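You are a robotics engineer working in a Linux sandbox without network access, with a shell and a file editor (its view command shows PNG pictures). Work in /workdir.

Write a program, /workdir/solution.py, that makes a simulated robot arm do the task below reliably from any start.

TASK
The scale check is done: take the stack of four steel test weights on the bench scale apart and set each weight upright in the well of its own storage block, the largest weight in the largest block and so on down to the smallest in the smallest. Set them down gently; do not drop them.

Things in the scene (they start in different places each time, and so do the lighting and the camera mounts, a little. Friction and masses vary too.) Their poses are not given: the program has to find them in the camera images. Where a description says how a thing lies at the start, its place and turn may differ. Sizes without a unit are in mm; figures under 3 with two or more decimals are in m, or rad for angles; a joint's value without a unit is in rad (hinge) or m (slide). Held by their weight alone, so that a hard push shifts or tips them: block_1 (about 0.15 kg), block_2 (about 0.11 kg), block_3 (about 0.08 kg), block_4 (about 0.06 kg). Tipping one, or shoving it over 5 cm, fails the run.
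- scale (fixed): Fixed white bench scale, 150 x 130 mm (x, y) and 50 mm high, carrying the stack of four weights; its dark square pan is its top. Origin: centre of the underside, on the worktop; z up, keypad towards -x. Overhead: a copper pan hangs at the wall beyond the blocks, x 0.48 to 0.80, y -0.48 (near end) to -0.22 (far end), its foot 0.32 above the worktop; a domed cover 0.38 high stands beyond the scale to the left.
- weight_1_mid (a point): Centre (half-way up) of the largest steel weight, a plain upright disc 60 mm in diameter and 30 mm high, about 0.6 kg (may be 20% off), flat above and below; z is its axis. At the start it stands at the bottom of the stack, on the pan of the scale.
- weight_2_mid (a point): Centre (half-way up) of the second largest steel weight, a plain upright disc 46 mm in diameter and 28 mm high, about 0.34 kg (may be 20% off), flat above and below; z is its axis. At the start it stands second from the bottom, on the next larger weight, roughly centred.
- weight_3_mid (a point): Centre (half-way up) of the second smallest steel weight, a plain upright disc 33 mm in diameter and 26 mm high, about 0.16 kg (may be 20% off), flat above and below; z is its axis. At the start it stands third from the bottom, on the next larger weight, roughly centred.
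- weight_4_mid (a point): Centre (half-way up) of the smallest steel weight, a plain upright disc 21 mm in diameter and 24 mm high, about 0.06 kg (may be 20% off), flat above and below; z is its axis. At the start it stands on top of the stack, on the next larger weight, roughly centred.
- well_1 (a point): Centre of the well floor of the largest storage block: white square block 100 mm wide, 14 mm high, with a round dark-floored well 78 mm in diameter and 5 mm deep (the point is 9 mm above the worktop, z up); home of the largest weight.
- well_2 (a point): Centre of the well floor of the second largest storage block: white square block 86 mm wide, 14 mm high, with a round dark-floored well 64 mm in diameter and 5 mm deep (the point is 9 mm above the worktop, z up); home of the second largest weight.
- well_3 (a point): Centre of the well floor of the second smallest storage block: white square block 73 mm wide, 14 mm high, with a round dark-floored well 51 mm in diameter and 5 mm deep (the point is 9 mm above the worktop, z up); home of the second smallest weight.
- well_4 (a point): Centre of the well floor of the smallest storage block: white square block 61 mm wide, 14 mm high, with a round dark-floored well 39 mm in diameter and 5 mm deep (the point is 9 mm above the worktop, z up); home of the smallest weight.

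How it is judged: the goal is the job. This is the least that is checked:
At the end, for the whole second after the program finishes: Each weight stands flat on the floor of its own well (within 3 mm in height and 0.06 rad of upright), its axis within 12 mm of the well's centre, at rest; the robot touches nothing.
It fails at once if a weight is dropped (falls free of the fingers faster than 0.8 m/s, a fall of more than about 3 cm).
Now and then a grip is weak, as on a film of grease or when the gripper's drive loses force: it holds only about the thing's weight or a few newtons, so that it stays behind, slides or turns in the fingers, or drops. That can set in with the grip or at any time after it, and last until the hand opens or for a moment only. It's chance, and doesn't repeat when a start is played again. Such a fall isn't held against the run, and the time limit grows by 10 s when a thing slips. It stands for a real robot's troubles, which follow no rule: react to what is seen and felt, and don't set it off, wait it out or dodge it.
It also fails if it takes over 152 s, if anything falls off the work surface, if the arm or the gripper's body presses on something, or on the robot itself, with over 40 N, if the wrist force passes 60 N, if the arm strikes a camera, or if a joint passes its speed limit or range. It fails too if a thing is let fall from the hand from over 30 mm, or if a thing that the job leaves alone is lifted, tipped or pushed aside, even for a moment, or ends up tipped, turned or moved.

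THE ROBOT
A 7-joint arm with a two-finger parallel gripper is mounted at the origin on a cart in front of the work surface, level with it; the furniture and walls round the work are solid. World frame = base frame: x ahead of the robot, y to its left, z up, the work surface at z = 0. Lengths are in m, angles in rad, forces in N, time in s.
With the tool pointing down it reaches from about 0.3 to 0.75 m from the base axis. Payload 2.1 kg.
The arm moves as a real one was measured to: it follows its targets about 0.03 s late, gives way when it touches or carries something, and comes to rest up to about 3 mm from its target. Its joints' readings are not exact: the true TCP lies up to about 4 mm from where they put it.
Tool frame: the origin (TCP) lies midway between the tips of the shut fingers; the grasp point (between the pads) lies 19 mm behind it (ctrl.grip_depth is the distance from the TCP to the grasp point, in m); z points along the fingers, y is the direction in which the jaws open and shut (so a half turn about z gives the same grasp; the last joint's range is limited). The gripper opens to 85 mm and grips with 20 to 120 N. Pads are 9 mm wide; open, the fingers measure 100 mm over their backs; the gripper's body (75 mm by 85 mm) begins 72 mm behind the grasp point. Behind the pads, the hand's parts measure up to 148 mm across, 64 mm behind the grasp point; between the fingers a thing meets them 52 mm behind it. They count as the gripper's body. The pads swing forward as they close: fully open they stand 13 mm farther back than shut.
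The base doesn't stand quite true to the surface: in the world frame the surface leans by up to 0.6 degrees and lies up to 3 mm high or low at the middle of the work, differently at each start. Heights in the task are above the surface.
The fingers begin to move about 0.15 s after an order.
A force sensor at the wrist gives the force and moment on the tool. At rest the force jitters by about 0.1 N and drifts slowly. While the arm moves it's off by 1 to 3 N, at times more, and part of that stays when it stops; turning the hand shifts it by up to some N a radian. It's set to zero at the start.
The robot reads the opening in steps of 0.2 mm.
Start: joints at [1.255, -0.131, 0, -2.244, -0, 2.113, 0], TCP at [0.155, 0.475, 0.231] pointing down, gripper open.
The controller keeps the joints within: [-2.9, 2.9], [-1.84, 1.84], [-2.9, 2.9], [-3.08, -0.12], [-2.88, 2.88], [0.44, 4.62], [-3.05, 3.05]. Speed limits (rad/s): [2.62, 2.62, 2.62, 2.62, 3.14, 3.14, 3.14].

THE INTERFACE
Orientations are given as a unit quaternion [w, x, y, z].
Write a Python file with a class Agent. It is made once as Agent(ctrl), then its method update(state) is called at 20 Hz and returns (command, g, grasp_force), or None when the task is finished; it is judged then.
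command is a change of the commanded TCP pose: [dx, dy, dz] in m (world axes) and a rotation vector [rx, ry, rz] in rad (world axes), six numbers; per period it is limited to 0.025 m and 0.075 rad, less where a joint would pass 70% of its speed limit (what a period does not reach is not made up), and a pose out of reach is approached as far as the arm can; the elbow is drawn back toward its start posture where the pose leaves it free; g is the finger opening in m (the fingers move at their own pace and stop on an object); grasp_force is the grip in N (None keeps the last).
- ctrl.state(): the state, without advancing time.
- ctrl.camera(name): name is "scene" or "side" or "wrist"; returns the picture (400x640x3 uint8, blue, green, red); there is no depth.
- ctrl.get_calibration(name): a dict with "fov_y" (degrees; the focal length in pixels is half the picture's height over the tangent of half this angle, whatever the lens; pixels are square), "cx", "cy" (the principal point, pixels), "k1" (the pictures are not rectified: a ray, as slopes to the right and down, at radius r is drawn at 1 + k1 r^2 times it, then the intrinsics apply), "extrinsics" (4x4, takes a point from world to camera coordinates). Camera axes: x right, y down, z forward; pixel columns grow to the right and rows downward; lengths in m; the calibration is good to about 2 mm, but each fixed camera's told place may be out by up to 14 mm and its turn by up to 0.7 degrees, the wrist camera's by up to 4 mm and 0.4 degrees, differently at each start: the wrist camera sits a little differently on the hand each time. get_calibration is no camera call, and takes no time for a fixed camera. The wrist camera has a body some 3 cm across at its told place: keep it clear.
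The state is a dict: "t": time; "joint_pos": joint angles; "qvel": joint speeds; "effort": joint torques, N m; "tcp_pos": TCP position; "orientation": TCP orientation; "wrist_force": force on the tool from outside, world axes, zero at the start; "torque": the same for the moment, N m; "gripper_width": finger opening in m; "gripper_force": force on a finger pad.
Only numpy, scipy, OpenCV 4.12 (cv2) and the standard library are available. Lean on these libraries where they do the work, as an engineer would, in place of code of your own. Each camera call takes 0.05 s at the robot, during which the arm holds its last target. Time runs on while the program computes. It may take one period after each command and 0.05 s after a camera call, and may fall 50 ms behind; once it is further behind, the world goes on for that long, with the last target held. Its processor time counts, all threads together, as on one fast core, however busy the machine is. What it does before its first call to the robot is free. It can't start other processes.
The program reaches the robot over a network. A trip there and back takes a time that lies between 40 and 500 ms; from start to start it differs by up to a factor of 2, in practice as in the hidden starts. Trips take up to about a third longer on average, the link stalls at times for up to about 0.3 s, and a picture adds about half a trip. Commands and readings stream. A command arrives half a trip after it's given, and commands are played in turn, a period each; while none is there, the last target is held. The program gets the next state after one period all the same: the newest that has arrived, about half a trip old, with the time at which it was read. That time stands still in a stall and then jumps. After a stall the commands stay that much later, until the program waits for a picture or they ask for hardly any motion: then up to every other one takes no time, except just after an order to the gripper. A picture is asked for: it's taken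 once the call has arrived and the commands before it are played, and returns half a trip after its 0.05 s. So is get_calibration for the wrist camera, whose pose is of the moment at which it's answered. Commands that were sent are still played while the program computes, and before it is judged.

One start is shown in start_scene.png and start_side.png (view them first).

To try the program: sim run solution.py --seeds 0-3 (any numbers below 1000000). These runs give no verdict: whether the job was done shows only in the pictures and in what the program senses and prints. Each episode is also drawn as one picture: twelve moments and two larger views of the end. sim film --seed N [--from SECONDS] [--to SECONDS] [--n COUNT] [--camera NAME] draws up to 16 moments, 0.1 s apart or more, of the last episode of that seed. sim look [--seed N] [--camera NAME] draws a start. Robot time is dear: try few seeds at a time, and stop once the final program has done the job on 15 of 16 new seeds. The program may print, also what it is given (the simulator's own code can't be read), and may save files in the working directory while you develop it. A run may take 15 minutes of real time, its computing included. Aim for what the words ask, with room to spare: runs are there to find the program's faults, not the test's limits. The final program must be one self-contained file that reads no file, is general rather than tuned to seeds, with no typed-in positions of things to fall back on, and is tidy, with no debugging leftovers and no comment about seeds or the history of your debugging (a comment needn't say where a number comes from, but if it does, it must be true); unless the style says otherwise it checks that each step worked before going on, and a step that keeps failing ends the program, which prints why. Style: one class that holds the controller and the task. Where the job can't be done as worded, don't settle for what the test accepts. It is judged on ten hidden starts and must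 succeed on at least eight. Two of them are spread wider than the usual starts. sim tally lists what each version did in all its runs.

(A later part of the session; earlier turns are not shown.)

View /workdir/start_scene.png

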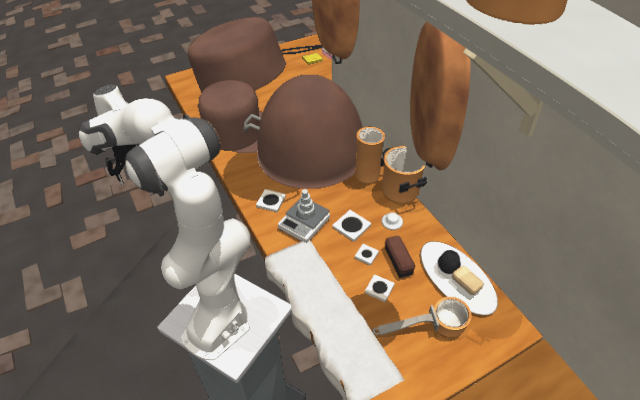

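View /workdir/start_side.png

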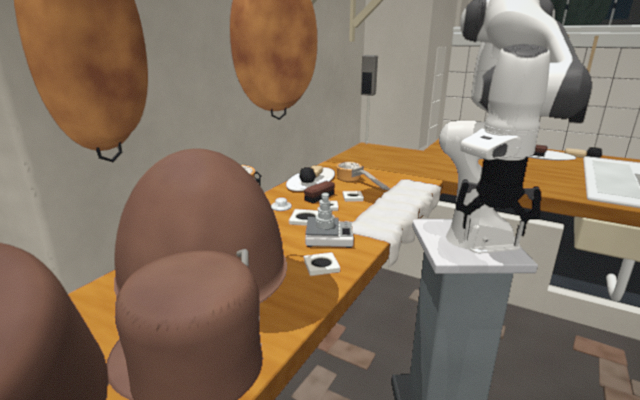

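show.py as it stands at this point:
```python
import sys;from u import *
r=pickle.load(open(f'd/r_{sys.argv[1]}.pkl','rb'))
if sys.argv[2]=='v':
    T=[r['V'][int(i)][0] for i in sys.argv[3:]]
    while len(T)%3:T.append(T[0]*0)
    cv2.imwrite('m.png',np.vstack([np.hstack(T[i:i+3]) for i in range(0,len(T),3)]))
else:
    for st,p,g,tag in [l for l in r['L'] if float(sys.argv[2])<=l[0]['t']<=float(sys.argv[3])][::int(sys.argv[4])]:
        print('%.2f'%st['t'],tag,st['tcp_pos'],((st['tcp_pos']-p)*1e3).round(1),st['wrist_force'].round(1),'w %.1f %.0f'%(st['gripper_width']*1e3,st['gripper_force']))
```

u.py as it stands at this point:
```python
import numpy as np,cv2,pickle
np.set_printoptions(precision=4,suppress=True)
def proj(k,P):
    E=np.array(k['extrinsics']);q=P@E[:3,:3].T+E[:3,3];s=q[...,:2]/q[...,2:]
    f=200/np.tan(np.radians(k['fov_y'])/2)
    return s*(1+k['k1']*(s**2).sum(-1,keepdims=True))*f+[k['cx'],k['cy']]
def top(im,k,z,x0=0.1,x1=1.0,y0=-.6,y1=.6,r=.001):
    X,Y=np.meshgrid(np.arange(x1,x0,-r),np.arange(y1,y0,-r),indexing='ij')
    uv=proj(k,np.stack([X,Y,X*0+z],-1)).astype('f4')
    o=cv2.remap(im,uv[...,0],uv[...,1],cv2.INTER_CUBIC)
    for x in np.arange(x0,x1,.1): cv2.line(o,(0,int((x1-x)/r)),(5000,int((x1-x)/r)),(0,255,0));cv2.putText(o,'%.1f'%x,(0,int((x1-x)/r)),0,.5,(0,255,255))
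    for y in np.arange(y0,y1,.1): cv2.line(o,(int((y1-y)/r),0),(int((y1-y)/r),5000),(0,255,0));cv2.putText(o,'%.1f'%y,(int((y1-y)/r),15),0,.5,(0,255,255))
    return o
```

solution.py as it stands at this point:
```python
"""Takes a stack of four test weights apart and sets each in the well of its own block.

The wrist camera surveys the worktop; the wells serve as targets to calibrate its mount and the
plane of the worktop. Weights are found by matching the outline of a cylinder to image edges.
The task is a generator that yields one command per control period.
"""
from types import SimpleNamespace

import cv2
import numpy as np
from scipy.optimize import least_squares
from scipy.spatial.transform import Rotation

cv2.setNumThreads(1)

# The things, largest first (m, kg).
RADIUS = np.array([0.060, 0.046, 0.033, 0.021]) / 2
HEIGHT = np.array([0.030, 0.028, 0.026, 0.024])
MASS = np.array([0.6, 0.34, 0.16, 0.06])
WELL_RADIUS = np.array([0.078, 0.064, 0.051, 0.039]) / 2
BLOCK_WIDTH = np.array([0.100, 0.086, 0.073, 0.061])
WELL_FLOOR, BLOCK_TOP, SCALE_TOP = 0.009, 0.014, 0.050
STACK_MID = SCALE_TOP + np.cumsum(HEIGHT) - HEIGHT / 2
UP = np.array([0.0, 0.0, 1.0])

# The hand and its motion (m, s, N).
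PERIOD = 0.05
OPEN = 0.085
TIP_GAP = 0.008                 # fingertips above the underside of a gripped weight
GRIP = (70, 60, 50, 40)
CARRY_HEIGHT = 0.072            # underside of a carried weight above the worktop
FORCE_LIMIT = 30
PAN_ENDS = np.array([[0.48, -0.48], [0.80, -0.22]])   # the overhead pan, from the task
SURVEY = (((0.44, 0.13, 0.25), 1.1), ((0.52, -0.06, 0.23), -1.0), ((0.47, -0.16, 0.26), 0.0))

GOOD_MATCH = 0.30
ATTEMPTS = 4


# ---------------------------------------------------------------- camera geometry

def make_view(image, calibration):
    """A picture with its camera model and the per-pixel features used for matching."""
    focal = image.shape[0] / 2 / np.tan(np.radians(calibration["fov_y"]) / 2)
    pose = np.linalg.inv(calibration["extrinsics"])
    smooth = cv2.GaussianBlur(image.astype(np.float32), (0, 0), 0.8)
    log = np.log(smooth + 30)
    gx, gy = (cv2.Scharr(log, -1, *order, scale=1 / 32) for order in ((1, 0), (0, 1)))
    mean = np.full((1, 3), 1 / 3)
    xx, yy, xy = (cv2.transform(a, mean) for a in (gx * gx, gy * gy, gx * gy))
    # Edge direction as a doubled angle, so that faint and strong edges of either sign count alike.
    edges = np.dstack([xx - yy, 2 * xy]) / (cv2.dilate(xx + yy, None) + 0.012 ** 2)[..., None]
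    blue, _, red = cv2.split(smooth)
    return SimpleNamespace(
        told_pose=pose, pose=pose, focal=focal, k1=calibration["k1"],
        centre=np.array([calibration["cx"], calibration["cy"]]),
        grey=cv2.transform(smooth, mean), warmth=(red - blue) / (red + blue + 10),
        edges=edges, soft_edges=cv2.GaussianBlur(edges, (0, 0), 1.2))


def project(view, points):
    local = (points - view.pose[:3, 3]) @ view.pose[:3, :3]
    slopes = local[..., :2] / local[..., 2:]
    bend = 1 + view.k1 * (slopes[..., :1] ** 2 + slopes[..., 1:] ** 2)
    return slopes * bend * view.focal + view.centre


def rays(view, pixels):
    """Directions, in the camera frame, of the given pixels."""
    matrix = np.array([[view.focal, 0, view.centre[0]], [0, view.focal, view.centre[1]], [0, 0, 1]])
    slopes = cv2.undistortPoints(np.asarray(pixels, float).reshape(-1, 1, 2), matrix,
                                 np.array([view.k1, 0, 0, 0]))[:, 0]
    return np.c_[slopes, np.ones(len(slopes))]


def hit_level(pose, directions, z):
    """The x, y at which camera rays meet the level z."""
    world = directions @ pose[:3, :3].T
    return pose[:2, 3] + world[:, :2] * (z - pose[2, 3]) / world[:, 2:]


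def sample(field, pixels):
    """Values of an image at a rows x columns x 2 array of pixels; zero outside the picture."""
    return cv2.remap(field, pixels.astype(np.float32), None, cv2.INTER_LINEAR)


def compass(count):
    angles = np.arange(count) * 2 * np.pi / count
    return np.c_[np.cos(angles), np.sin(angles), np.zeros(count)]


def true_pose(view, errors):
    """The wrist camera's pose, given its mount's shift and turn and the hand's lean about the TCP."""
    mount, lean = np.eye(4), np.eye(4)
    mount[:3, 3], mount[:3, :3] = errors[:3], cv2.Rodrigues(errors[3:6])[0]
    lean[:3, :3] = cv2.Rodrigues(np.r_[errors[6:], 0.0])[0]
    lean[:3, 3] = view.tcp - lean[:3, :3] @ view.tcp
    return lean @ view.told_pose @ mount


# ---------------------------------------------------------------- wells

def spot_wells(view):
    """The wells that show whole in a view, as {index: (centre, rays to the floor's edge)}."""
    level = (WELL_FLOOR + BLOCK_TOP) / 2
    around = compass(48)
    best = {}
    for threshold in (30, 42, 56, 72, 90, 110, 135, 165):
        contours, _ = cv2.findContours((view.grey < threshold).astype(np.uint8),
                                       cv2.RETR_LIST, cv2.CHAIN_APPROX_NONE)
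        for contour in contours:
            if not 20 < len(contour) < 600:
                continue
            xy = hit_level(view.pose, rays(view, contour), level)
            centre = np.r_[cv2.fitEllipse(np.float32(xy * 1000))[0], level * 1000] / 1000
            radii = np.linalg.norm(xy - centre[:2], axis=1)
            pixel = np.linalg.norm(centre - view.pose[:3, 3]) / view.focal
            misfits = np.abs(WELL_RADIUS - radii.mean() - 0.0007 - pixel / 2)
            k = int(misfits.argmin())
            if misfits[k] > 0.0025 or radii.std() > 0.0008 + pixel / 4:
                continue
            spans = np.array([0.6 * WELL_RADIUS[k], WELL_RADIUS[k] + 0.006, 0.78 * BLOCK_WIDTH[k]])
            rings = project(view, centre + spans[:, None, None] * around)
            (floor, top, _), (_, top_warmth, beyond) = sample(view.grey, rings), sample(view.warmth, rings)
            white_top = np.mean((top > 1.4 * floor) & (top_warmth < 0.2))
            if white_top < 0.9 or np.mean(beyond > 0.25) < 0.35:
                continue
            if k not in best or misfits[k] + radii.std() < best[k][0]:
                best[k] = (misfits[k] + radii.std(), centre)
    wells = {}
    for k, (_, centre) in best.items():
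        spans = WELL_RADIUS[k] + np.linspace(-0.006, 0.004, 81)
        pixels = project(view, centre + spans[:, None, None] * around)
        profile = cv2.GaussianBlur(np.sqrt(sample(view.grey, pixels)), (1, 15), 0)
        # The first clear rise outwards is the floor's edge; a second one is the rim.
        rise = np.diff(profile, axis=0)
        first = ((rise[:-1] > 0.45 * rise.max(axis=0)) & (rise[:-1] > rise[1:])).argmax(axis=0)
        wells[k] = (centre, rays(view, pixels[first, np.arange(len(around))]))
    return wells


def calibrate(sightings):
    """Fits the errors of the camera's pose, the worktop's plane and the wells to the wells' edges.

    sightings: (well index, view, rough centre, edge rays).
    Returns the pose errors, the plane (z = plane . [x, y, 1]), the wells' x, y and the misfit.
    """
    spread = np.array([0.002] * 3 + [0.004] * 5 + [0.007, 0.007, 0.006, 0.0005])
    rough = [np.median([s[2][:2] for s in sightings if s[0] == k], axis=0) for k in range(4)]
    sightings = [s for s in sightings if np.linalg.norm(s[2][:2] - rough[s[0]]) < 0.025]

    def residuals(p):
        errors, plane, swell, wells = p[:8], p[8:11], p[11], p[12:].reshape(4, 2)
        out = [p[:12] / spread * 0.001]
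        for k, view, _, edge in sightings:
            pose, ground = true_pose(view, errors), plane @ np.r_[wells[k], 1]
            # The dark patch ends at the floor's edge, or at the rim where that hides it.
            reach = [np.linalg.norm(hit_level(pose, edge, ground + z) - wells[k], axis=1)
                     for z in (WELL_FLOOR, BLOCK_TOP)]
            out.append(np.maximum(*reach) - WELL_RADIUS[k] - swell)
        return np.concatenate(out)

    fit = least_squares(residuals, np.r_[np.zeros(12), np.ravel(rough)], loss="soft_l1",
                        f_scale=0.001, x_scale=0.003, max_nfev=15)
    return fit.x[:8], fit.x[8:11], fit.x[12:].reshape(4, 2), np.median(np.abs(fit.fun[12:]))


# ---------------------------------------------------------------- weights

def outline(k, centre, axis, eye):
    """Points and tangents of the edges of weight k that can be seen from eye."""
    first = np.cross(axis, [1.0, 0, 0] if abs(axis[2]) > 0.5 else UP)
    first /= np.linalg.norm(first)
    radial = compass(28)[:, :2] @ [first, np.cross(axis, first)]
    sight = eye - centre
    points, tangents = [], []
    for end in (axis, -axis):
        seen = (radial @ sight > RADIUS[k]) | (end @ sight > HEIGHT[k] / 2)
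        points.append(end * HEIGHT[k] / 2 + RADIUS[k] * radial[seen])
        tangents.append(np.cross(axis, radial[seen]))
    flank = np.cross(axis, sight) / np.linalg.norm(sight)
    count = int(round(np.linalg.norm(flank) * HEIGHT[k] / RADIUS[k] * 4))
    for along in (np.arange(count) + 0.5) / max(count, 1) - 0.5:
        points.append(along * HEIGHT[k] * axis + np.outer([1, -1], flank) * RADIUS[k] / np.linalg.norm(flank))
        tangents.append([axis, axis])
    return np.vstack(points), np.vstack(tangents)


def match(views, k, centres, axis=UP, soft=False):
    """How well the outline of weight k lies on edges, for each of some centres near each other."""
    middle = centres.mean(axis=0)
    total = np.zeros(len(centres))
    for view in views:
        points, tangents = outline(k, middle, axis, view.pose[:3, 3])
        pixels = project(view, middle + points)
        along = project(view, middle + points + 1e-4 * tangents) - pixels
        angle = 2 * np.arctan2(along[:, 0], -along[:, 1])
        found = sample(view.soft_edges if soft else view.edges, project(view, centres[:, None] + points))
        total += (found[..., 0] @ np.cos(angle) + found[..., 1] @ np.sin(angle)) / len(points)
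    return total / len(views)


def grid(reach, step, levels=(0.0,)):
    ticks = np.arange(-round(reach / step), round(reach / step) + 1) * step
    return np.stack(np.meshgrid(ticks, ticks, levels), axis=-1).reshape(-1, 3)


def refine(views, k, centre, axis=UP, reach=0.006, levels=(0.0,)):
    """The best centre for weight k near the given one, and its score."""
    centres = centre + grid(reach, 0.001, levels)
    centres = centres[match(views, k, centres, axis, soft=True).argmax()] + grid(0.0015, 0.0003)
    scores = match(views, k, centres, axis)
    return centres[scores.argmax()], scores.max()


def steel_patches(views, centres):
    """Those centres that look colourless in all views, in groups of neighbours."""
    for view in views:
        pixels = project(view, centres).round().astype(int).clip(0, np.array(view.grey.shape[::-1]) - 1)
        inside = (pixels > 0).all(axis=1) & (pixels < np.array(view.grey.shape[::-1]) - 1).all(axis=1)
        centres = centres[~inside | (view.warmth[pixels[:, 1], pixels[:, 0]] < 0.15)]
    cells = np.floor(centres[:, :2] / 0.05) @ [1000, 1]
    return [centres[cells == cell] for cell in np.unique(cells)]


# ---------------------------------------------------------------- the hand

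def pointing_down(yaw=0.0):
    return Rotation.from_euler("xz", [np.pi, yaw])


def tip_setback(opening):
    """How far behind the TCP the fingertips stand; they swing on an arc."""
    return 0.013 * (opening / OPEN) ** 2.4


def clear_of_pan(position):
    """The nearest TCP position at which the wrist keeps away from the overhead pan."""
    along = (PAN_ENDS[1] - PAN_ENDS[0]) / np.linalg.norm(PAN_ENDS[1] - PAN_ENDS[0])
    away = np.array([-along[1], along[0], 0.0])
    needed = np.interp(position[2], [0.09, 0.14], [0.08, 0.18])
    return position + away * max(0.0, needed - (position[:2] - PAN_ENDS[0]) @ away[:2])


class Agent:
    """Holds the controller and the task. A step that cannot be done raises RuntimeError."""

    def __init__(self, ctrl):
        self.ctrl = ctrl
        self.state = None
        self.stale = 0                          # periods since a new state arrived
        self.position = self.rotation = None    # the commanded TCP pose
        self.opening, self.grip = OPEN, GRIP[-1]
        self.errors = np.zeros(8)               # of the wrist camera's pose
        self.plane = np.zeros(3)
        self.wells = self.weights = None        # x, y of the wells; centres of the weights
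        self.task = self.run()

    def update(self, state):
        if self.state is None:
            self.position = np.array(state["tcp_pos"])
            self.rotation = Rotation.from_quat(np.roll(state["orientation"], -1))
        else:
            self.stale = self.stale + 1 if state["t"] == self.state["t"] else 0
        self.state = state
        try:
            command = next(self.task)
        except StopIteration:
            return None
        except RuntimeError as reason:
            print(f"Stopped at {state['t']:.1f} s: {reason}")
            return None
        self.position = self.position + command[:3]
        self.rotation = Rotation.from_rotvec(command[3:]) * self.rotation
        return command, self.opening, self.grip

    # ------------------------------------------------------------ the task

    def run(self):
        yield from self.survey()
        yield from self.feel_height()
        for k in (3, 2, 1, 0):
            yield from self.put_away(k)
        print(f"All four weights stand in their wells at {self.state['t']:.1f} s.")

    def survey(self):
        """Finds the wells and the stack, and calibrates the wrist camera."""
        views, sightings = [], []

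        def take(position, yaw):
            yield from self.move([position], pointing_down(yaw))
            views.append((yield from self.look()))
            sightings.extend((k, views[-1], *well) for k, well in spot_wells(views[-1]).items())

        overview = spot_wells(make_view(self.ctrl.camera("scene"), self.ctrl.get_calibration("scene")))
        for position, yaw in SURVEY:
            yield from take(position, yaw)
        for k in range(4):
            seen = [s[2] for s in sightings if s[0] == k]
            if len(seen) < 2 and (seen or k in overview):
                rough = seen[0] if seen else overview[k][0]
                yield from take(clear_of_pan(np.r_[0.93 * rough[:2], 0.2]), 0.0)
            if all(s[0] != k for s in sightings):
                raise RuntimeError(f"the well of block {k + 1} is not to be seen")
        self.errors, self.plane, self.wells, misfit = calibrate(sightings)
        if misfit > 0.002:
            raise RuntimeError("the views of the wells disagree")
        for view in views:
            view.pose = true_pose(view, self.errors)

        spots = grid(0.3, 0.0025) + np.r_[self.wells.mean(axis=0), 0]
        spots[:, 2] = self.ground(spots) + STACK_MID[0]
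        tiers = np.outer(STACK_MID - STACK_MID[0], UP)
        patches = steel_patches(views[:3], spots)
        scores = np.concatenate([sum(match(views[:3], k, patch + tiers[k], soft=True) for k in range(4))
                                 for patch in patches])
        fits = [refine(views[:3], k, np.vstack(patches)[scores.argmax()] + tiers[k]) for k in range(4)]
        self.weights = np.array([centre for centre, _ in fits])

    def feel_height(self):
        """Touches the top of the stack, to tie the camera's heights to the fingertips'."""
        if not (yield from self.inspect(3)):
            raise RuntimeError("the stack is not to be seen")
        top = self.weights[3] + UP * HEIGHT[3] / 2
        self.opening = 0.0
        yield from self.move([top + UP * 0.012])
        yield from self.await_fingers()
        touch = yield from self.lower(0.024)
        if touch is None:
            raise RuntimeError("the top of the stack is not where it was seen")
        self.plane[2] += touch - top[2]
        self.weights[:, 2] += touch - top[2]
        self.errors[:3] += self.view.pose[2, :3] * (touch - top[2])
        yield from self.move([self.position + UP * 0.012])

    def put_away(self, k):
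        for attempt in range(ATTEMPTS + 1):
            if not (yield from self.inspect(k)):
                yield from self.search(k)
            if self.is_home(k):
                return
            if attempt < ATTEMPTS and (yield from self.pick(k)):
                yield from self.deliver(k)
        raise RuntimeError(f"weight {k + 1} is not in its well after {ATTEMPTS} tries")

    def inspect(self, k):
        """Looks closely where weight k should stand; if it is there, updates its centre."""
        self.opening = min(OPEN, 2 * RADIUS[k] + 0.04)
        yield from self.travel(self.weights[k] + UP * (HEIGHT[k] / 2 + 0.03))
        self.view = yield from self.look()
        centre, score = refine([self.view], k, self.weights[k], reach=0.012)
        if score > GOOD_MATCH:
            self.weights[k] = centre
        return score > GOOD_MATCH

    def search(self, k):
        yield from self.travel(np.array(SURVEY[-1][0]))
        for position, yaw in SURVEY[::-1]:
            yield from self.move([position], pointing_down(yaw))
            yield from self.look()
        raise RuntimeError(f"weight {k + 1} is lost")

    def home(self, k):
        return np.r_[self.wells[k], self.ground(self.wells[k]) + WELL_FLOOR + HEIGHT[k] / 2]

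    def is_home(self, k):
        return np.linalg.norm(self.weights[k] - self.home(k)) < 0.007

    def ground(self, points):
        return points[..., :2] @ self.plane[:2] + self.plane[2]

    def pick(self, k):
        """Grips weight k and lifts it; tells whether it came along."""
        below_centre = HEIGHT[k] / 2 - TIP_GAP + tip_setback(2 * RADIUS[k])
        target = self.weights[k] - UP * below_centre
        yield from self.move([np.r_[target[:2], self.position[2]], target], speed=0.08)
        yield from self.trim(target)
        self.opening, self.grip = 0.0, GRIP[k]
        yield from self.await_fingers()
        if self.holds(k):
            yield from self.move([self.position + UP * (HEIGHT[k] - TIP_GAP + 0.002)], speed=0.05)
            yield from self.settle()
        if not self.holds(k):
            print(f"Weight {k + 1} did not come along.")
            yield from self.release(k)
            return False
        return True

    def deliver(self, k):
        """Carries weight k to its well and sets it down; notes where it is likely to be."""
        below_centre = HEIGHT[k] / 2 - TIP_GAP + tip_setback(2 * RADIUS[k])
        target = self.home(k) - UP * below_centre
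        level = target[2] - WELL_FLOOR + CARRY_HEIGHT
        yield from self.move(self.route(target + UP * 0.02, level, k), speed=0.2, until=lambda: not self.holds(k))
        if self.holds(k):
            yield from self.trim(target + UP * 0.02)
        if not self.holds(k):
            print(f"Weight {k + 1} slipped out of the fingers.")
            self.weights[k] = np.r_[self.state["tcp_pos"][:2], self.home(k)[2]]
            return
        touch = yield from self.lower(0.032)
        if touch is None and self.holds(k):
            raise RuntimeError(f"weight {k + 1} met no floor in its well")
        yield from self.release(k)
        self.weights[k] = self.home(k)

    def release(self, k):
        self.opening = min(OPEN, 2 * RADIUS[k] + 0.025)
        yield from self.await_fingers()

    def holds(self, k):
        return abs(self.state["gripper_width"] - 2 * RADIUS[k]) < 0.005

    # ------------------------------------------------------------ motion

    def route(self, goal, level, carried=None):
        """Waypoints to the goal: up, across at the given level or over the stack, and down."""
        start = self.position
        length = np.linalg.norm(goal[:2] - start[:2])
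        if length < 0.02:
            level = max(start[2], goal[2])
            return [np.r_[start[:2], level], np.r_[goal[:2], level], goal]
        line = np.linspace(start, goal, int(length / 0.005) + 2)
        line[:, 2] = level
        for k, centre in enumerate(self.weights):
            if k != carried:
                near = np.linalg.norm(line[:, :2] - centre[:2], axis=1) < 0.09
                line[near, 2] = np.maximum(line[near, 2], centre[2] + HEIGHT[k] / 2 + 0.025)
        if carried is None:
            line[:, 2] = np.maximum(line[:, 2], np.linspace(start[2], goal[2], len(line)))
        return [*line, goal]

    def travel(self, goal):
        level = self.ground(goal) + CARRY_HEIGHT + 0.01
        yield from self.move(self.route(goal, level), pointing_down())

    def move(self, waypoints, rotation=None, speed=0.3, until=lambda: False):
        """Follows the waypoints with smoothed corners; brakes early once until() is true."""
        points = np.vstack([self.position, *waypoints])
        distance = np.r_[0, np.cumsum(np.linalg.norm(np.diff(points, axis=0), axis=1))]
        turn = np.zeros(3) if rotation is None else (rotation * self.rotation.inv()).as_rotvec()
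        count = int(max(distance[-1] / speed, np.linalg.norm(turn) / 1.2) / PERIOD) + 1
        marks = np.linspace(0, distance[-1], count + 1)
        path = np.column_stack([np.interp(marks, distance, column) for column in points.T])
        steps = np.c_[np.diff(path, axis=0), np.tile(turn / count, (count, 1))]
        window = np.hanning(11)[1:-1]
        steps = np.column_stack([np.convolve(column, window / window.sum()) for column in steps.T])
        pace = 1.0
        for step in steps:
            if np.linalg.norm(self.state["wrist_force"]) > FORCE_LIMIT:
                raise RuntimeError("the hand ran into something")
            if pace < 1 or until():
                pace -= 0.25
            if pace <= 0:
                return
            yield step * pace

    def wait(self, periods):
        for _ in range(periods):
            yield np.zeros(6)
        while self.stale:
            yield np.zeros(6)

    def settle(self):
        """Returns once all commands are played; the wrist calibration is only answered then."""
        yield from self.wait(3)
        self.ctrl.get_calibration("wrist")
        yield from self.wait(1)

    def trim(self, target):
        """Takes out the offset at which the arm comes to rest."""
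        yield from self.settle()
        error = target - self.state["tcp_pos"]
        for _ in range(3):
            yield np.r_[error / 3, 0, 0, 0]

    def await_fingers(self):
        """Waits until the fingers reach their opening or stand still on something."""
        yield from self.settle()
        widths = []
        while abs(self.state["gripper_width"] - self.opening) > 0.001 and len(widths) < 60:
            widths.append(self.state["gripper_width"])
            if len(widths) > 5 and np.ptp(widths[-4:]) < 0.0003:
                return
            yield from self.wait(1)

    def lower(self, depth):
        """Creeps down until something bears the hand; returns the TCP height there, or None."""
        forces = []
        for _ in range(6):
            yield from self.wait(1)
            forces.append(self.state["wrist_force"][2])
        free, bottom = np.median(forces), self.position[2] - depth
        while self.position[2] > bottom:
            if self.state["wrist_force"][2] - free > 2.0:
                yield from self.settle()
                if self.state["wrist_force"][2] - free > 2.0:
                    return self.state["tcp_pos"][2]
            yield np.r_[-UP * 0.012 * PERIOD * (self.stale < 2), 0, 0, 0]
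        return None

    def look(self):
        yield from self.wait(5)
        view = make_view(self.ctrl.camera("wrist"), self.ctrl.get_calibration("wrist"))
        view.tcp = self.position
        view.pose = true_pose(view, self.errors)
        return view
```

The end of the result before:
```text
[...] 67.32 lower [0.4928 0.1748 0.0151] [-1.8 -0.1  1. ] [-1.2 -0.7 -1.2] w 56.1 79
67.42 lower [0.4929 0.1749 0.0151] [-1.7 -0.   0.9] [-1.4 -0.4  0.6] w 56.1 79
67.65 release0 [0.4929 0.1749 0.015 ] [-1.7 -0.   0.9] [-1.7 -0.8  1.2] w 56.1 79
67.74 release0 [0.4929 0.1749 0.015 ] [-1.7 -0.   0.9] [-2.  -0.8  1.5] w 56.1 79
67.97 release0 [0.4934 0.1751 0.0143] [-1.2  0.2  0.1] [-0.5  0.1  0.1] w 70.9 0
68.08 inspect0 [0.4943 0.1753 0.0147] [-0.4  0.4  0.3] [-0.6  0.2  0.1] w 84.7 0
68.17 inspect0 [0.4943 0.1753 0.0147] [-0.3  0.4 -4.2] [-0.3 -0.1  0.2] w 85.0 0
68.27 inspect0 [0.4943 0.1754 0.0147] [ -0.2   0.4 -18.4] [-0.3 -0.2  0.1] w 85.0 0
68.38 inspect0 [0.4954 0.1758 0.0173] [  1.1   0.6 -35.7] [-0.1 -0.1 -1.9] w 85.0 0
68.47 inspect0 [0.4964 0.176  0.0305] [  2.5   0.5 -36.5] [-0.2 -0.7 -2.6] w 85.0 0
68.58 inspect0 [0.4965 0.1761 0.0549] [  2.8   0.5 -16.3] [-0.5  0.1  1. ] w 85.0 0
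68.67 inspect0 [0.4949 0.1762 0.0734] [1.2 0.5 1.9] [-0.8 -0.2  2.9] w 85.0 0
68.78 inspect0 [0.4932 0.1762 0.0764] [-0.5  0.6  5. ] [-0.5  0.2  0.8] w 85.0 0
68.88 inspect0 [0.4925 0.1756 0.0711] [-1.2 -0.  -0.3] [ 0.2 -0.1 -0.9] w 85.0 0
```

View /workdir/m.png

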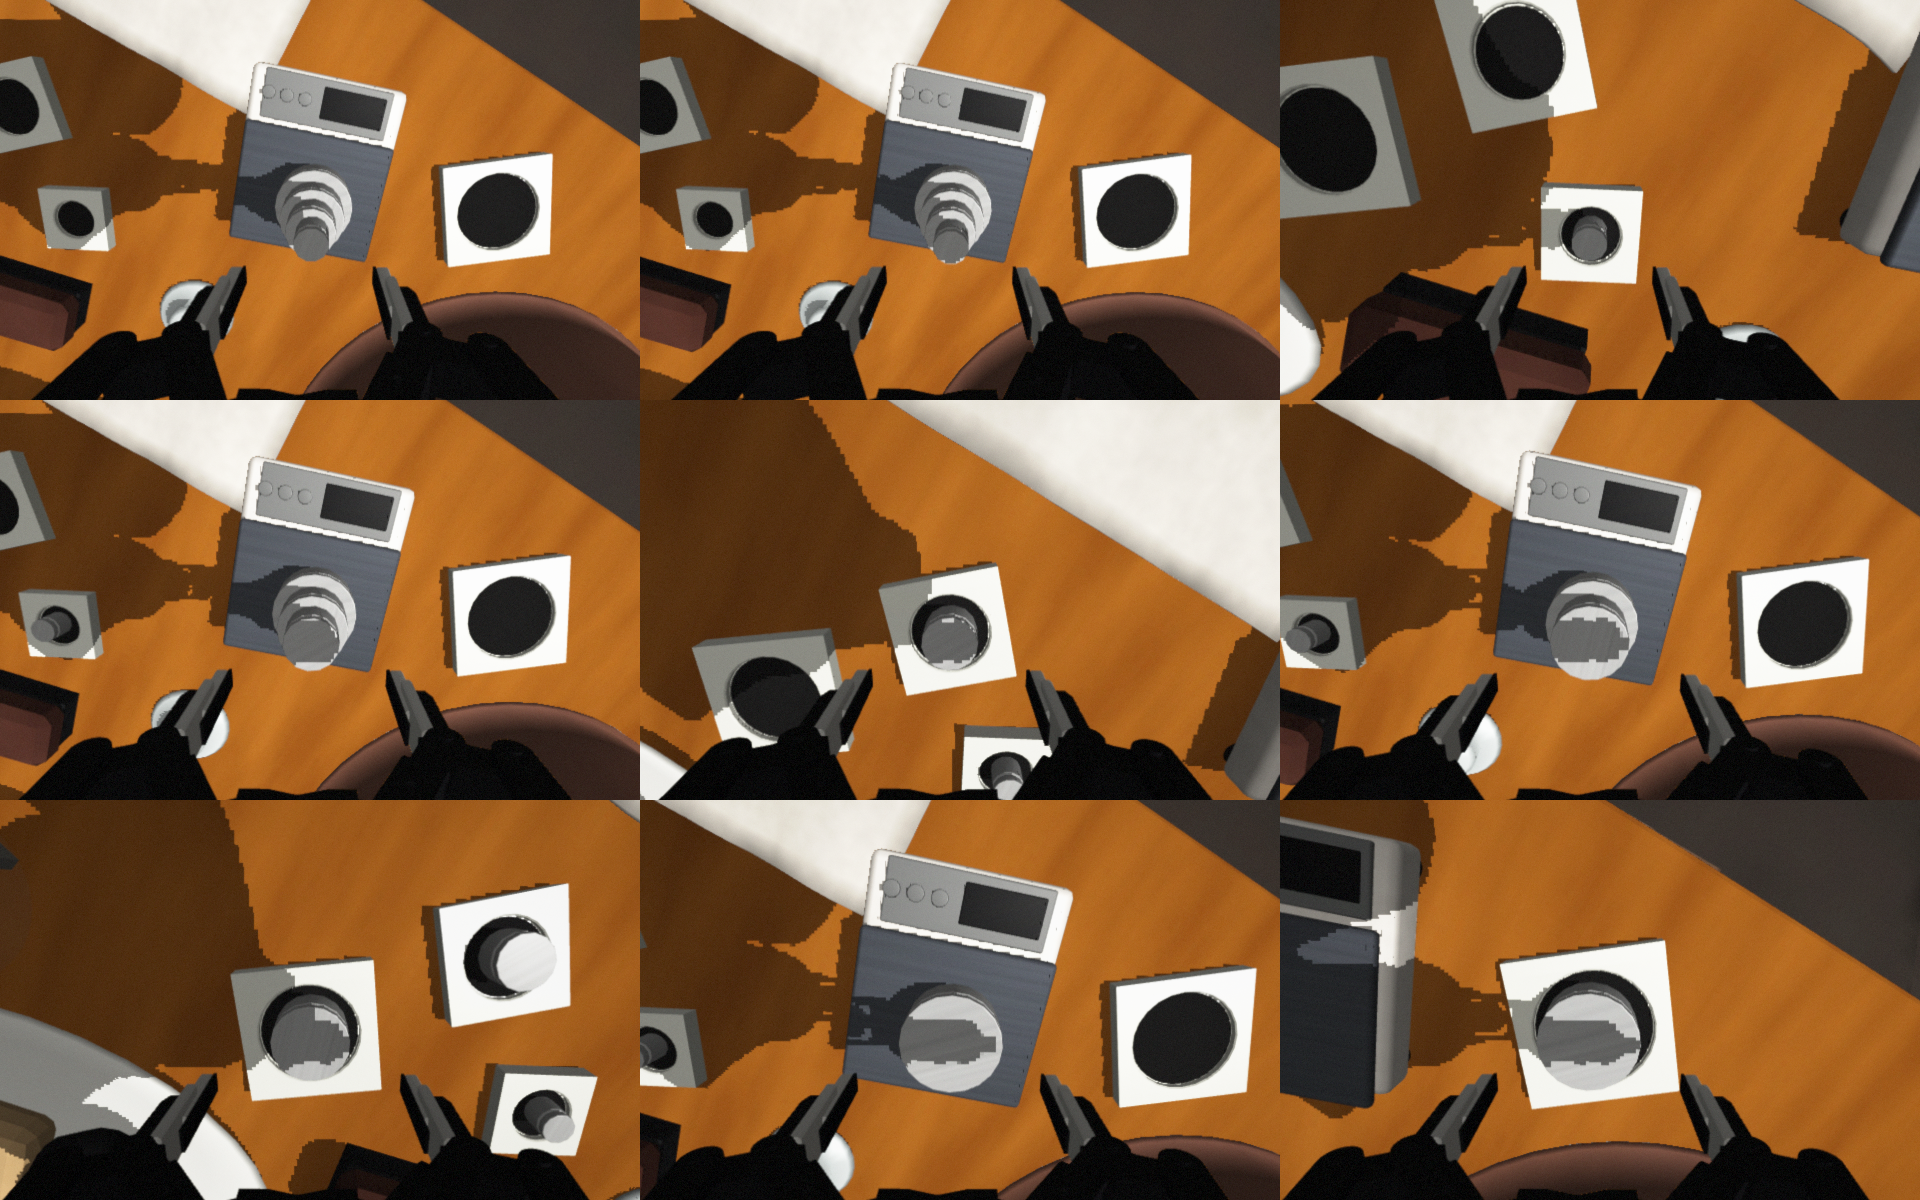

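```bash
cd /workdir; python3 - <<'E'
s=open('solution.py').read()
s=s.replace('''return abs(self.state["gripper_width"] - 2 * RADIUS[k]) < 0.005''','''return -0.008 < self.state["gripper_width"] - 2 * RADIUS[k] < 0.003''')
s=s.replace("np.hanning(11)","np.hanning(15)").replace("TIP_GAP = 0.008","TIP_GAP = 0.009")
s=s.replace('''                if self.state["wrist_force"][2] - free > 2.0:
                    return self.state["tcp_pos"][2]
''','''                if self.state["wrist_force"][2] - free > 2.0:
                    touch, excess = self.state["tcp_pos"][2], max(0.0, self.state["wrist_force"][2] - 0.5)
                    yield from self.nudge(UP * excess / STIFFNESS)
                    return touch
''').replace('''        error = target - self.state["tcp_pos"]
        for _ in range(3):
            yield np.r_[error / 3, 0, 0, 0]
''','''        yield from self.nudge(np.clip(target - self.state["tcp_pos"], -0.006, 0.006))

    def nudge(self, shift):
        for _ in range(3):
            yield np.r_[shift / 3, 0, 0, 0]
''').replace("FORCE_LIMIT = 30\n","FORCE_LIMIT = 30\nSTIFFNESS = 2500                # of the arm, vertically\n")
open('solution.py','w').write(s)
E
cat solution.py devtail.py > dev.py; sim run dev.py --seeds 3-8 > o.txt; grep -v "insp . True\|cal " o.txt
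```

```text
seed 3: ran (81.17 s, 1.21 s of it while the program computed)
  peaks (forces smoothed over 0.04 s; joint_speed as a share of its limit): {'wrist_N': 11.99, 'joint_speed': 0.44}
  printed:
    12.1 survey [ 0.449  -0.0014  0.0658] None
    19.1 lower 0.1558 [-1.7 -0.4  7.2] [-0.2  0.7  1.6]
    24.9 pick 3 True w 0.0180 gf 40 [ 0.3 -0.3 -0.9]
    30.1 lower 0.0197 [-0.6  0.   4.6] [-1.1  1.6  1.2]
    38.2 pick 2 True w 0.0301 gf 52 [ 0.  -0.3 -1.8]
    44.2 lower 0.0179 [-1.1  0.8  4.8] [-0.6  2.4  0.8]
    Weight 2 did not come along.
    53.6 pick 1 False w 0.0708 gf 0 [ 0.1 -0.2  0. ]
    59.1 pick 1 True w 0.0424 gf 64 [ 0.  -0.2 -3.1]
    64.4 lower 0.0153 [-1.4 -1.3  5.3] [-1.1  0.   0.9]
    72.7 pick 0 True w 0.0561 gf 78 [ 0.1 -0.2 -6.7]
    77.7 lower 0.0153 [-1.1  0.3 -1.4] [-2.   2.4 -0.2]
    All four weights stand in their wells at 79.3 s.
    log ee983793
seed 4: ran (59.46 s, 0.95 s of it while the program computed)
  peaks (forces smoothed over 0.04 s; joint_speed as a share of its limit): {'wrist_N': 48.63, 'joint_speed': 0.44}
  printed:
    10.6 survey [0.4796 0.0803 0.065 ] None
    16.6 lower 0.1626 [-1.4  0.6  6.3] [-0.3  1.6  1.6]
    22.4 pick 3 True w 0.0180 gf 40 [ 0.2  0.8 -0.6]
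    28.9 lower 0.0193 [-1.8  2.1  8.5] [-0.2  2.1  0.1]
    Weight 3 did not come along.
    38.3 pick 2 False w 0.0574 gf 0 [0.4 0.9 0.1]
    43.7 pick 2 True w 0.0299 gf 51 [-0.1  0.9 -1.9]
    49.0 lower 0.0173 [-1.1  0.3  4.3] [-0.7  0.1  0.9]
    57.0 pick 1 True w 0.0435 gf 34 [ 0.4  0.7 -3. ]
    Weight 2 slipped out of the fingers.
    Stopped at 58.0 s: the hand ran into something
    log eec75915
seed 5: ran (79.65 s, 1.27 s of it while the program computed)
  peaks (forces smoothed over 0.04 s; joint_speed as a share of its limit): {'wrist_N': 9.3, 'joint_speed': 0.44}
  printed:
    12.8 survey [ 0.5502 -0.097   0.0652] None
    19.6 lower 0.1584 [-0.3 -0.2  5.3] [-0.3  0.8  1.5]
    25.2 pick 3 True w 0.0180 gf 40 [ 0.7 -0.2 -0.8]
    30.3 lower 0.018 [-0.6  0.1  3.8] [-0.9  1.9  1.2]
    38.1 pick 2 True w 0.0306 gf 39 [ 0.7 -0.4 -1.8]
    44.0 lower 0.0174 [-1.  -0.9  4.1] [-0.8  0.1  1. ]
    Weight 2 did not come along.
    52.8 pick 1 False w 0.0706 gf 0 [ 0.4 -0.4 -0.1]
    58.0 pick 1 True w 0.0424 gf 64 [ 0.3 -0.4 -3.9]
    63.0 lower 0.0156 [-1.2  0.5  3.1] [-1.5  2.4  0.5]
    70.6 pick 0 True w 0.0560 gf 78 [ 0.7 -0.3 -5.6]
    76.4 lower 0.0135 [-0.   0.8 -0.5] [-0.9  3.2 -0.2]
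    All four weights stand in their wells at 77.9 s.
    log ef3425df
seed 6: ran (78.5 s, 1.14 s of it while the program computed)
  peaks (forces smoothed over 0.04 s; joint_speed as a share of its limit): {'wrist_N': 9.48, 'joint_speed': 0.44}
  printed:
    10.3 survey [0.4906 0.0052 0.0672] None
    16.8 lower 0.1601 [-0.6 -0.9  6.2] [-0.1  0.6  1.7]
    22.6 pick 3 True w 0.0180 gf 40 [ 0.4 -0.6 -0.5]
    28.8 lower 0.0184 [-0.8  0.6  7.5] [0.  2.  0.8]
    37.2 pick 2 True w 0.0301 gf 52 [ 0.5 -0.9 -1.8]
    42.9 lower 0.0173 [-0.9  0.1  7.2] [-0.3  2.   1. ]
    Weight 2 did not come along.
    51.8 pick 1 False w 0.0708 gf 0 [ 0.6 -0.2  0. ]
    57.0 pick 1 True w 0.0424 gf 64 [ 0.6 -0.7 -3.2]
    62.2 lower 0.0158 [-0.3 -0.9  1.7] [-1.  -0.   0.9]
    70.3 pick 0 True w 0.0561 gf 78 [ 0.5 -0.7 -5.1]
    75.2 lower 0.0138 [-0.5 -0.4 -0.4] [-1.7  1.9  0.2]
    All four weights stand in their wells at 76.7 s.
    log ef97e14f
seed 7: ran (67.94 s, 1.44 s of it while the program computed)
  peaks (forces smoothed over 0.04 s; joint_speed as a share of its limit): {'wrist_N': 10.29, 'joint_speed': 0.44}
  printed:
    9.8 survey [0.4915 0.0427 0.0676] None
    16.2 lower 0.1591 [-1.  -0.8  4.1] [-0.3  1.2  1.4]
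    21.7 pick 3 True w 0.0180 gf 40 [-0.1 -0.4 -0.6]
    26.8 lower 0.0195 [-0.8 -0.6  2.5] [-1.   1.5  0.9]
    34.2 pick 2 True w 0.0301 gf 52 [-0.1 -0.7 -1.6]
    39.3 lower 0.017 [-1.  -1.2  2.5] [-0.7  0.1  0.7]
    47.0 pick 1 True w 0.0424 gf 64 [-0.1 -0.9 -3. ]
    51.6 lower 0.0164 [-1.6 -0.5  1.6] [-1.4  1.7  0.6]
    58.9 pick 0 True w 0.0560 gf 78 [ 0.1 -0.6 -5.7]
    64.9 lower 0.0139 [-1.2  0.5  0.3] [-1.2  3.  -0.1]
    All four weights stand in their wells at 66.3 s.
    log eecb33be
seed 8: ran (72.18 s, 1.23 s of it while the program computed)
  peaks (forces smoothed over 0.04 s; joint_speed as a share of its limit): {'wrist_N': 9.66, 'joint_speed': 0.44}
  printed:
    11.8 survey [0.5093 0.0535 0.0673] None
    18.2 lower 0.1572 [-1.5  1.2  4.9] [-0.2  1.3  1.5]
    23.7 pick 3 True w 0.0180 gf 40 [-0.4  1.5 -0.7]
    29.2 lower 0.0171 [-1.8  1.   5. ] [-0.3  0.3  1.2]
    36.7 pick 2 True w 0.0301 gf 52 [-0.4  1.  -2. ]
    42.3 lower 0.0184 [-1.6  1.8  4.7] [-0.5  1.8  0.9]
    50.2 pick 1 True w 0.0424 gf 64 [-0.4  1.3 -2.8]
    56.0 lower 0.018 [-1.1  2.1  2.9] [-0.6  2.3  0.7]
    64.1 pick 0 True w 0.0561 gf 78 [-0.3  1.1 -6.3]
    69.0 lower 0.0155 [-1.2  0.9 -3. ] [-2.   1.7 -1.3]
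    All four weights stand in their wells at 70.5 s.
    log ed233b8d
seed 3 drawn, picture: /workdir/pics/film_10_3.png
seed 4 drawn, picture: /workdir/pics/film_10_4.png
seed 5 drawn, picture: /workdir/pics/film_10_5.png
seed 6 drawn, picture: /workdir/pics/film_10_6.png
seed 7 drawn, picture: /workdir/pics/film_10_7.png
seed 8 drawn, picture: /workdir/pics/film_10_8.png
6 run
```

```bash
cd /workdir; python3 show.py eec75915 55 59 1; cat > gf.py <<'E'
import sys,itertools;from u import *
for n in sys.argv[1:]:
    r=pickle.load(open(f'd/r_{n}.pkl','rb'))
    for g,ls in itertools.groupby(r['L'],lambda l:l[2]==0):
        ls=list(ls)
        if g and ls[0][3].startswith('pick'):
            f=np.array([l[0]['gripper_force'] for l in ls]);i=np.argmax(f>0)
            if np.ptp(f[i+4:])>6 or f.max()<35:
                print(n,ls[0][3],round(ls[i][0]['t'],2));print(' '.join('%.0f/%.1f/%.0f/%.1f'%(l[0]['gripper_force'],l[0]['gripper_width']*1e3,l[0]['tcp_pos'][2]*1e3,l[0]['wrist_force'][2]) for l in ls[i:i+70:2]))
E
python3 gf.py ee983793 eec75915 ef3425df ef97e14f eecb33be ed233b8d; sim film --seed 4 --from 55.8 --to 58.4 --n 12 --camera wrist
```

```text
55.16 pick1 [0.48   0.0789 0.0906] [-0.5  0.5  0.8] [0.3 0.9 0. ] w 79.0 0
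55.21 pick1 [0.48   0.079  0.0906] [-0.5  0.6  0.8] [ 0.3  1.1 -0.2] w 71.6 0
55.26 pick1 [0.48   0.079  0.0906] [-0.5  0.6  0.8] [ 0.3  0.7 -0.1] w 64.1 0
55.30 pick1 [0.48   0.079  0.0906] [-0.5  0.6  0.8] [ 0.1  1.1 -0.3] w 57.9 0
55.36 pick1 [0.48   0.079  0.0906] [-0.5  0.5  0.8] [ 0.   1.1 -0.3] w 49.1 0
55.40 pick1 [0.4803 0.0791 0.0909] [-0.3  0.7  1.1] [-6.4 -2.1 19.4] w 43.3 41
55.46 pick1 [0.4807 0.079  0.0917] [0.1 0.6 1.8] [ 0.3  0.6 -2. ] w 42.4 64
55.51 pick1 [0.4804 0.079  0.0912] [-0.1  0.6  1.4] [ 0.2  0.9 -1.2] w 42.4 64
55.55 pick1 [0.4804 0.079  0.0912] [-0.1  0.6  1.4] [0.3 0.8 1.7] w 42.4 64
55.61 pick1 [0.4804 0.079  0.0912] [-0.1  0.6  1.4] [0.3 0.7 2.1] w 42.4 64
55.66 pick1 [0.4804 0.079  0.0912] [-0.1  0.6  1.3] [0.  0.5 1.7] w 42.4 64
55.71 pick1 [0.4804 0.079  0.0912] [-0.1  0.6  1.1] [0.3 0.5 2.2] w 42.4 64
55.76 pick1 [0.4804 0.079  0.0912] [-0.1  0.6  0.7] [0.4 0.8 1.9] w 42.4 64
55.79 pick1 [0.4804 0.079  0.0912] [-0.1  0.6 -0. ] [0.1 0.6 2.2] w 42.4 64
55.86 pick1 [0.4804 0.079  0.0912] [-0.1  0.6 -1. ] [0.3 0.5 2.1] w 42.4 64
55.91 pick1 [0.4804 0.079  0.0912] [-0.1  0.6 -2.3] [0.3 0.7 2.6] w 42.4 64
55.95 pick1 [0.4804 0.079  0.0912] [-0.1  0.6 -4. ] [0.  0.6 2. ] w 42.4 64
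56.01 pick1 [0.4805 0.079  0.0912] [-0.1  0.6 -5.9] [-0.   0.4  0.8] w 42.4 64
56.06 pick1 [0.4805 0.079  0.0913] [-0.1  0.6 -7.9] [ 0.7  0.5 -1.1] w 42.4 64
56.11 pick1 [0.4805 0.0791 0.0914] [ -0.1   0.6 -10. ] [ 0.3  0.9 -3.1] w 42.4 64
56.16 pick1 [0.4804 0.0792 0.0916] [ -0.1   0.8 -11.9] [ 0.2  0.8 -3.6] w 42.4 64
56.21 pick1 [0.4803 0.0793 0.0926] [ -0.2   0.9 -12.8] [ 0.5  1.1 -3.9] w 42.4 64
56.26 pick1 [0.4803 0.0794 0.0946] [ -0.3   0.9 -12.5] [ 0.7  1.  -3.8] w 42.4 64
56.31 pick1 [0.4803 0.0794 0.0972] [ -0.3   1.  -11.2] [-0.3  1.  -3.8] w 42.4 64
56.36 pick1 [0.4803 0.0794 0.1002] [-0.3  1.  -9.2] [ 0.5  1.4 -3.2] w 42.4 64
56.41 pick1 [0.4803 0.0794 0.1029] [-0.3  0.9 -7.2] [ 0.3  0.7 -3. ] w 42.4 64
56.45 pick1 [0.4802 0.0794 0.1048] [-0.4  1.  -5.7] [ 0.4  0.6 -3. ] w 42.4 64
56.51 pick1 [0.4801 0.0794 0.1065] [-0.5  1.  -4.2] [-0.   0.8 -2.9] w 42.4 64
56.56 pick1 [0.48   0.0794 0.1075] [-0.5  1.  -3.3] [-0.   0.8 -2.9] w 42.4 64
56.61 pick1 [0.48   0.0795 0.108 ] [-0.6  1.  -2.8] [ 0.2  0.5 -3.1] w 42.4 64
56.66 pick1 [0.48   0.0795 0.1083] [-0.5  1.1 -2.5] [ 0.1  0.8 -3.2] w 42.4 64
56.71 pick1 [0.4801 0.0795 0.1085] [-0.5  1.  -2.3] [ 0.2  0.5 -3.1] w 42.4 64
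56.75 pick1 [0.4801 0.0795 0.1086] [-0.5  1.  -2.2] [ 0.1  0.4 -3.3] w 42.4 64
56.81 pick1 [0.4801 0.0795 0.1087] [-0.5  1.  -2.1] [ 0.2  0.7 -3.1] w 42.4 64
57.01 deliver1 [0.48   0.0795 0.1087] [-0.5  1.1 -2.1] [ 0.4  0.7 -3. ] w 43.5 34
57.06 deliver1 [0.48   0.0795 0.1087] [-0.6  1.4 -2.1] [ 0.4  0.8 -2.9] w 43.5 31
57.11 deliver1 [0.4801 0.0795 0.1087] [-0.7  2.2 -2. ] [ 0.4  0.5 -2.6] w 43.5 27
57.14 deliver1 [0.4801 0.0795 0.1088] [-0.8  3.9 -1.8] [ 0.3  0.9 -2.2] w 43.5 23
57.20 deliver1 [0.4804 0.0795 0.1092] [-1.   6.6 -1.2] [-0.1  0.6 -1.2] w 43.5 14
57.26 deliver1 [0.4805 0.0794 0.1096] [-1.6 10.6 -0.7] [ 0.1  1.3 -1. ] w 42.4 23
57.31 deliver1 [0.4813 0.0791 0.1109] [-1.3 14.3  0.7] [-1.4 -0.3 14.5] w 37.5 11
57.35 deliver1 [0.4836 0.0781 0.114 ] [ 0.4 16.7  3.9] [ 0.7 -0.7  3.4] w 27.5 2
57.40 deliver1 [0.483  0.0759 0.1148] [-0.4 16.5  4.7] [0.3 0.9 1.1] w 15.3 0
57.45 inspect1 [0.4813 0.0733 0.113 ] [-2.1 13.8  3. ] [-0.3  1.3 -0. ] w 3.2 0
57.51 inspect1 [0.4825 0.0706 0.1131] [-0.8 10.7  3.1] [1.  2.  1.6] w 0.0 0
57.56 inspect1 [0.4827 0.0666 0.1125] [-0.6  6.   3. ] [-1.4  3.8  8.8] w 0.0 6
57.61 inspect1 [0.4837 0.0629 0.1128] [0.6 1.  4.5] [0.3 1.  1.4] w 0.0 0
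57.66 inspect1 [0.4838 0.0598 0.1125] [ 1.  -3.6  6.2] [-0.4  1.6  7.6] w 0.0 4
57.71 inspect1 [0.484  0.0591 0.1126] [ 1.5 -6.1  9.7] [0.4 0.1 4.7] w 0.0 3
57.76 inspect1 [0.484  0.0595 0.1126] [ 1.7 -7.7 14. ] [ 0.5 -1.1  5.1] w -0.0 3
57.81 inspect1 [0.484  0.06   0.1126] [ 2.1 -9.1 19.1] [ 0.1 -1.8  8. ] w 6.0 4
57.86 inspect1 [0.4842 0.0609 0.1126] [ 2.5 -9.9 24.5] [ 0.7 -2.3  9.4] w 13.4 5
57.91 inspect1 [0.4845 0.0622 0.1122] [ 3.  -9.8 29.1] [-0.1 -3.8 15.6] w 20.9 8
57.96 inspect1 [0.4854 0.0638 0.1114] [ 4.  -9.1 32.8] [-0.9 -4.9 23.1] w 28.3 11
58.01 inspect1 [0.4867 0.0654 0.1104] [ 5.3 -7.4 31.8] [-1.5 -5.7 31.6] w 35.9 16
ee983793 pick1 51.2
43/43.3/85/19.8 65/42.4/85/7.0 64/42.4/85/2.0 9/45.1/85/0.4 8/45.1/85/-0.3 8/45.1/85/-0.0 8/45.1/85/-0.2 8/45.1/85/-0.7 6/45.1/88/-0.6 7/44.9/93/-0.9 8/44.9/97/-0.4 8/44.7/101/-0.2 8/44.2/103/-0.7 5/39.6/105/8.2 0/13.6/107/1.4
eec75915 pick2 36.0
47/30.1/121/8.1 52/29.9/121/3.2 52/29.9/121/1.0 5/32.4/120/0.4 5/32.4/120/-0.1 5/32.4/120/0.3 4/32.4/121/-0.5 5/32.4/122/-1.0 5/32.2/126/-0.6 5/32.0/131/-0.6 5/31.9/135/-0.7 5/31.2/137/2.7 0/14.8/140/0.8 0/0.5/139/-0.1
eec75915 pick1 55.4
41/43.3/91/19.4 64/42.4/91/-1.2 64/42.4/91/2.1 64/42.4/91/2.2 64/42.4/91/2.2 64/42.4/91/2.6 64/42.4/91/0.8 64/42.4/91/-3.1 64/42.4/93/-3.9 64/42.4/97/-3.8 64/42.4/103/-3.0 64/42.4/107/-2.9 64/42.4/108/-3.1 64/42.4/109/-3.1 64/42.4/109/-3.1 31/43.5/109/-2.9 23/43.5/109/-2.2 23/42.4/110/-1.0 2/27.5/114/3.4
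ef3425df pick2 36.48
47/30.3/117/4.3 53/30.1/117/9.5 52/30.1/117/0.8 52/30.1/117/1.2 46/30.3/117/-0.7 41/30.6/117/-0.0 40/30.6/117/-2.2 39/30.6/119/-2.3 39/30.6/119/-2.1 39/30.6/119/-2.1 39/30.6/127/-1.8 39/30.6/127/-2.3 39/30.6/131/-1.4 39/30.6/134/-0.9 39/30.6/134/-1.8 39/30.6/134/-2.0 39/30.6/134/-1.7 39/30.6/134/-1.3 41/30.4/133/-1.6 41/30.4/133/-1.6 41/30.4/133/-1.4 41/30.4/132/-1.5 41/30.4/128/-1.2 41/30.4/118/-0.5 41/30.4/105/-1.2 41/30.4/91/-2.4 41/30.4/83/-3.1 41/30.4/82/-1.8 41/30.4/82/-1.0 41/30.4/83/-0.9 41/30.4/83/-1.5 41/30.4/83/-2.0 41/30.4/83/-0.4 41/30.4/83/-1.6 41/30.4/83/-2.0
ef3425df pick1 50.53
63/42.4/87/-1.7 65/42.4/87/2.5 65/42.4/87/1.9 16/44.5/87/0.4 15/44.5/87/0.8 15/44.5/87/0.1 15/44.5/87/-1.3 14/44.5/89/-1.8 13/44.5/95/-1.2 12/44.5/100/-1.3 14/44.0/103/-1.0 15/43.6/105/-1.0 15/43.1/106/-1.2 10/39.4/107/11.0
ef97e14f pick1 49.49
64/42.4/91/-0.6 65/42.4/91/3.0 64/42.4/91/1.2 13/44.5/91/0.7 12/44.7/91/0.2 12/44.7/91/0.5 12/44.7/91/-1.3 11/44.7/92/-1.7 10/44.7/97/-1.2 10/44.7/102/-0.9 11/44.4/106/-0.9 12/43.8/108/-0.9 12/43.1/109/7.3 0/22.0/113/1.0
picture: /workdir/pics/part_1_4.png
```

View /workdir/pics/part_1_4.png

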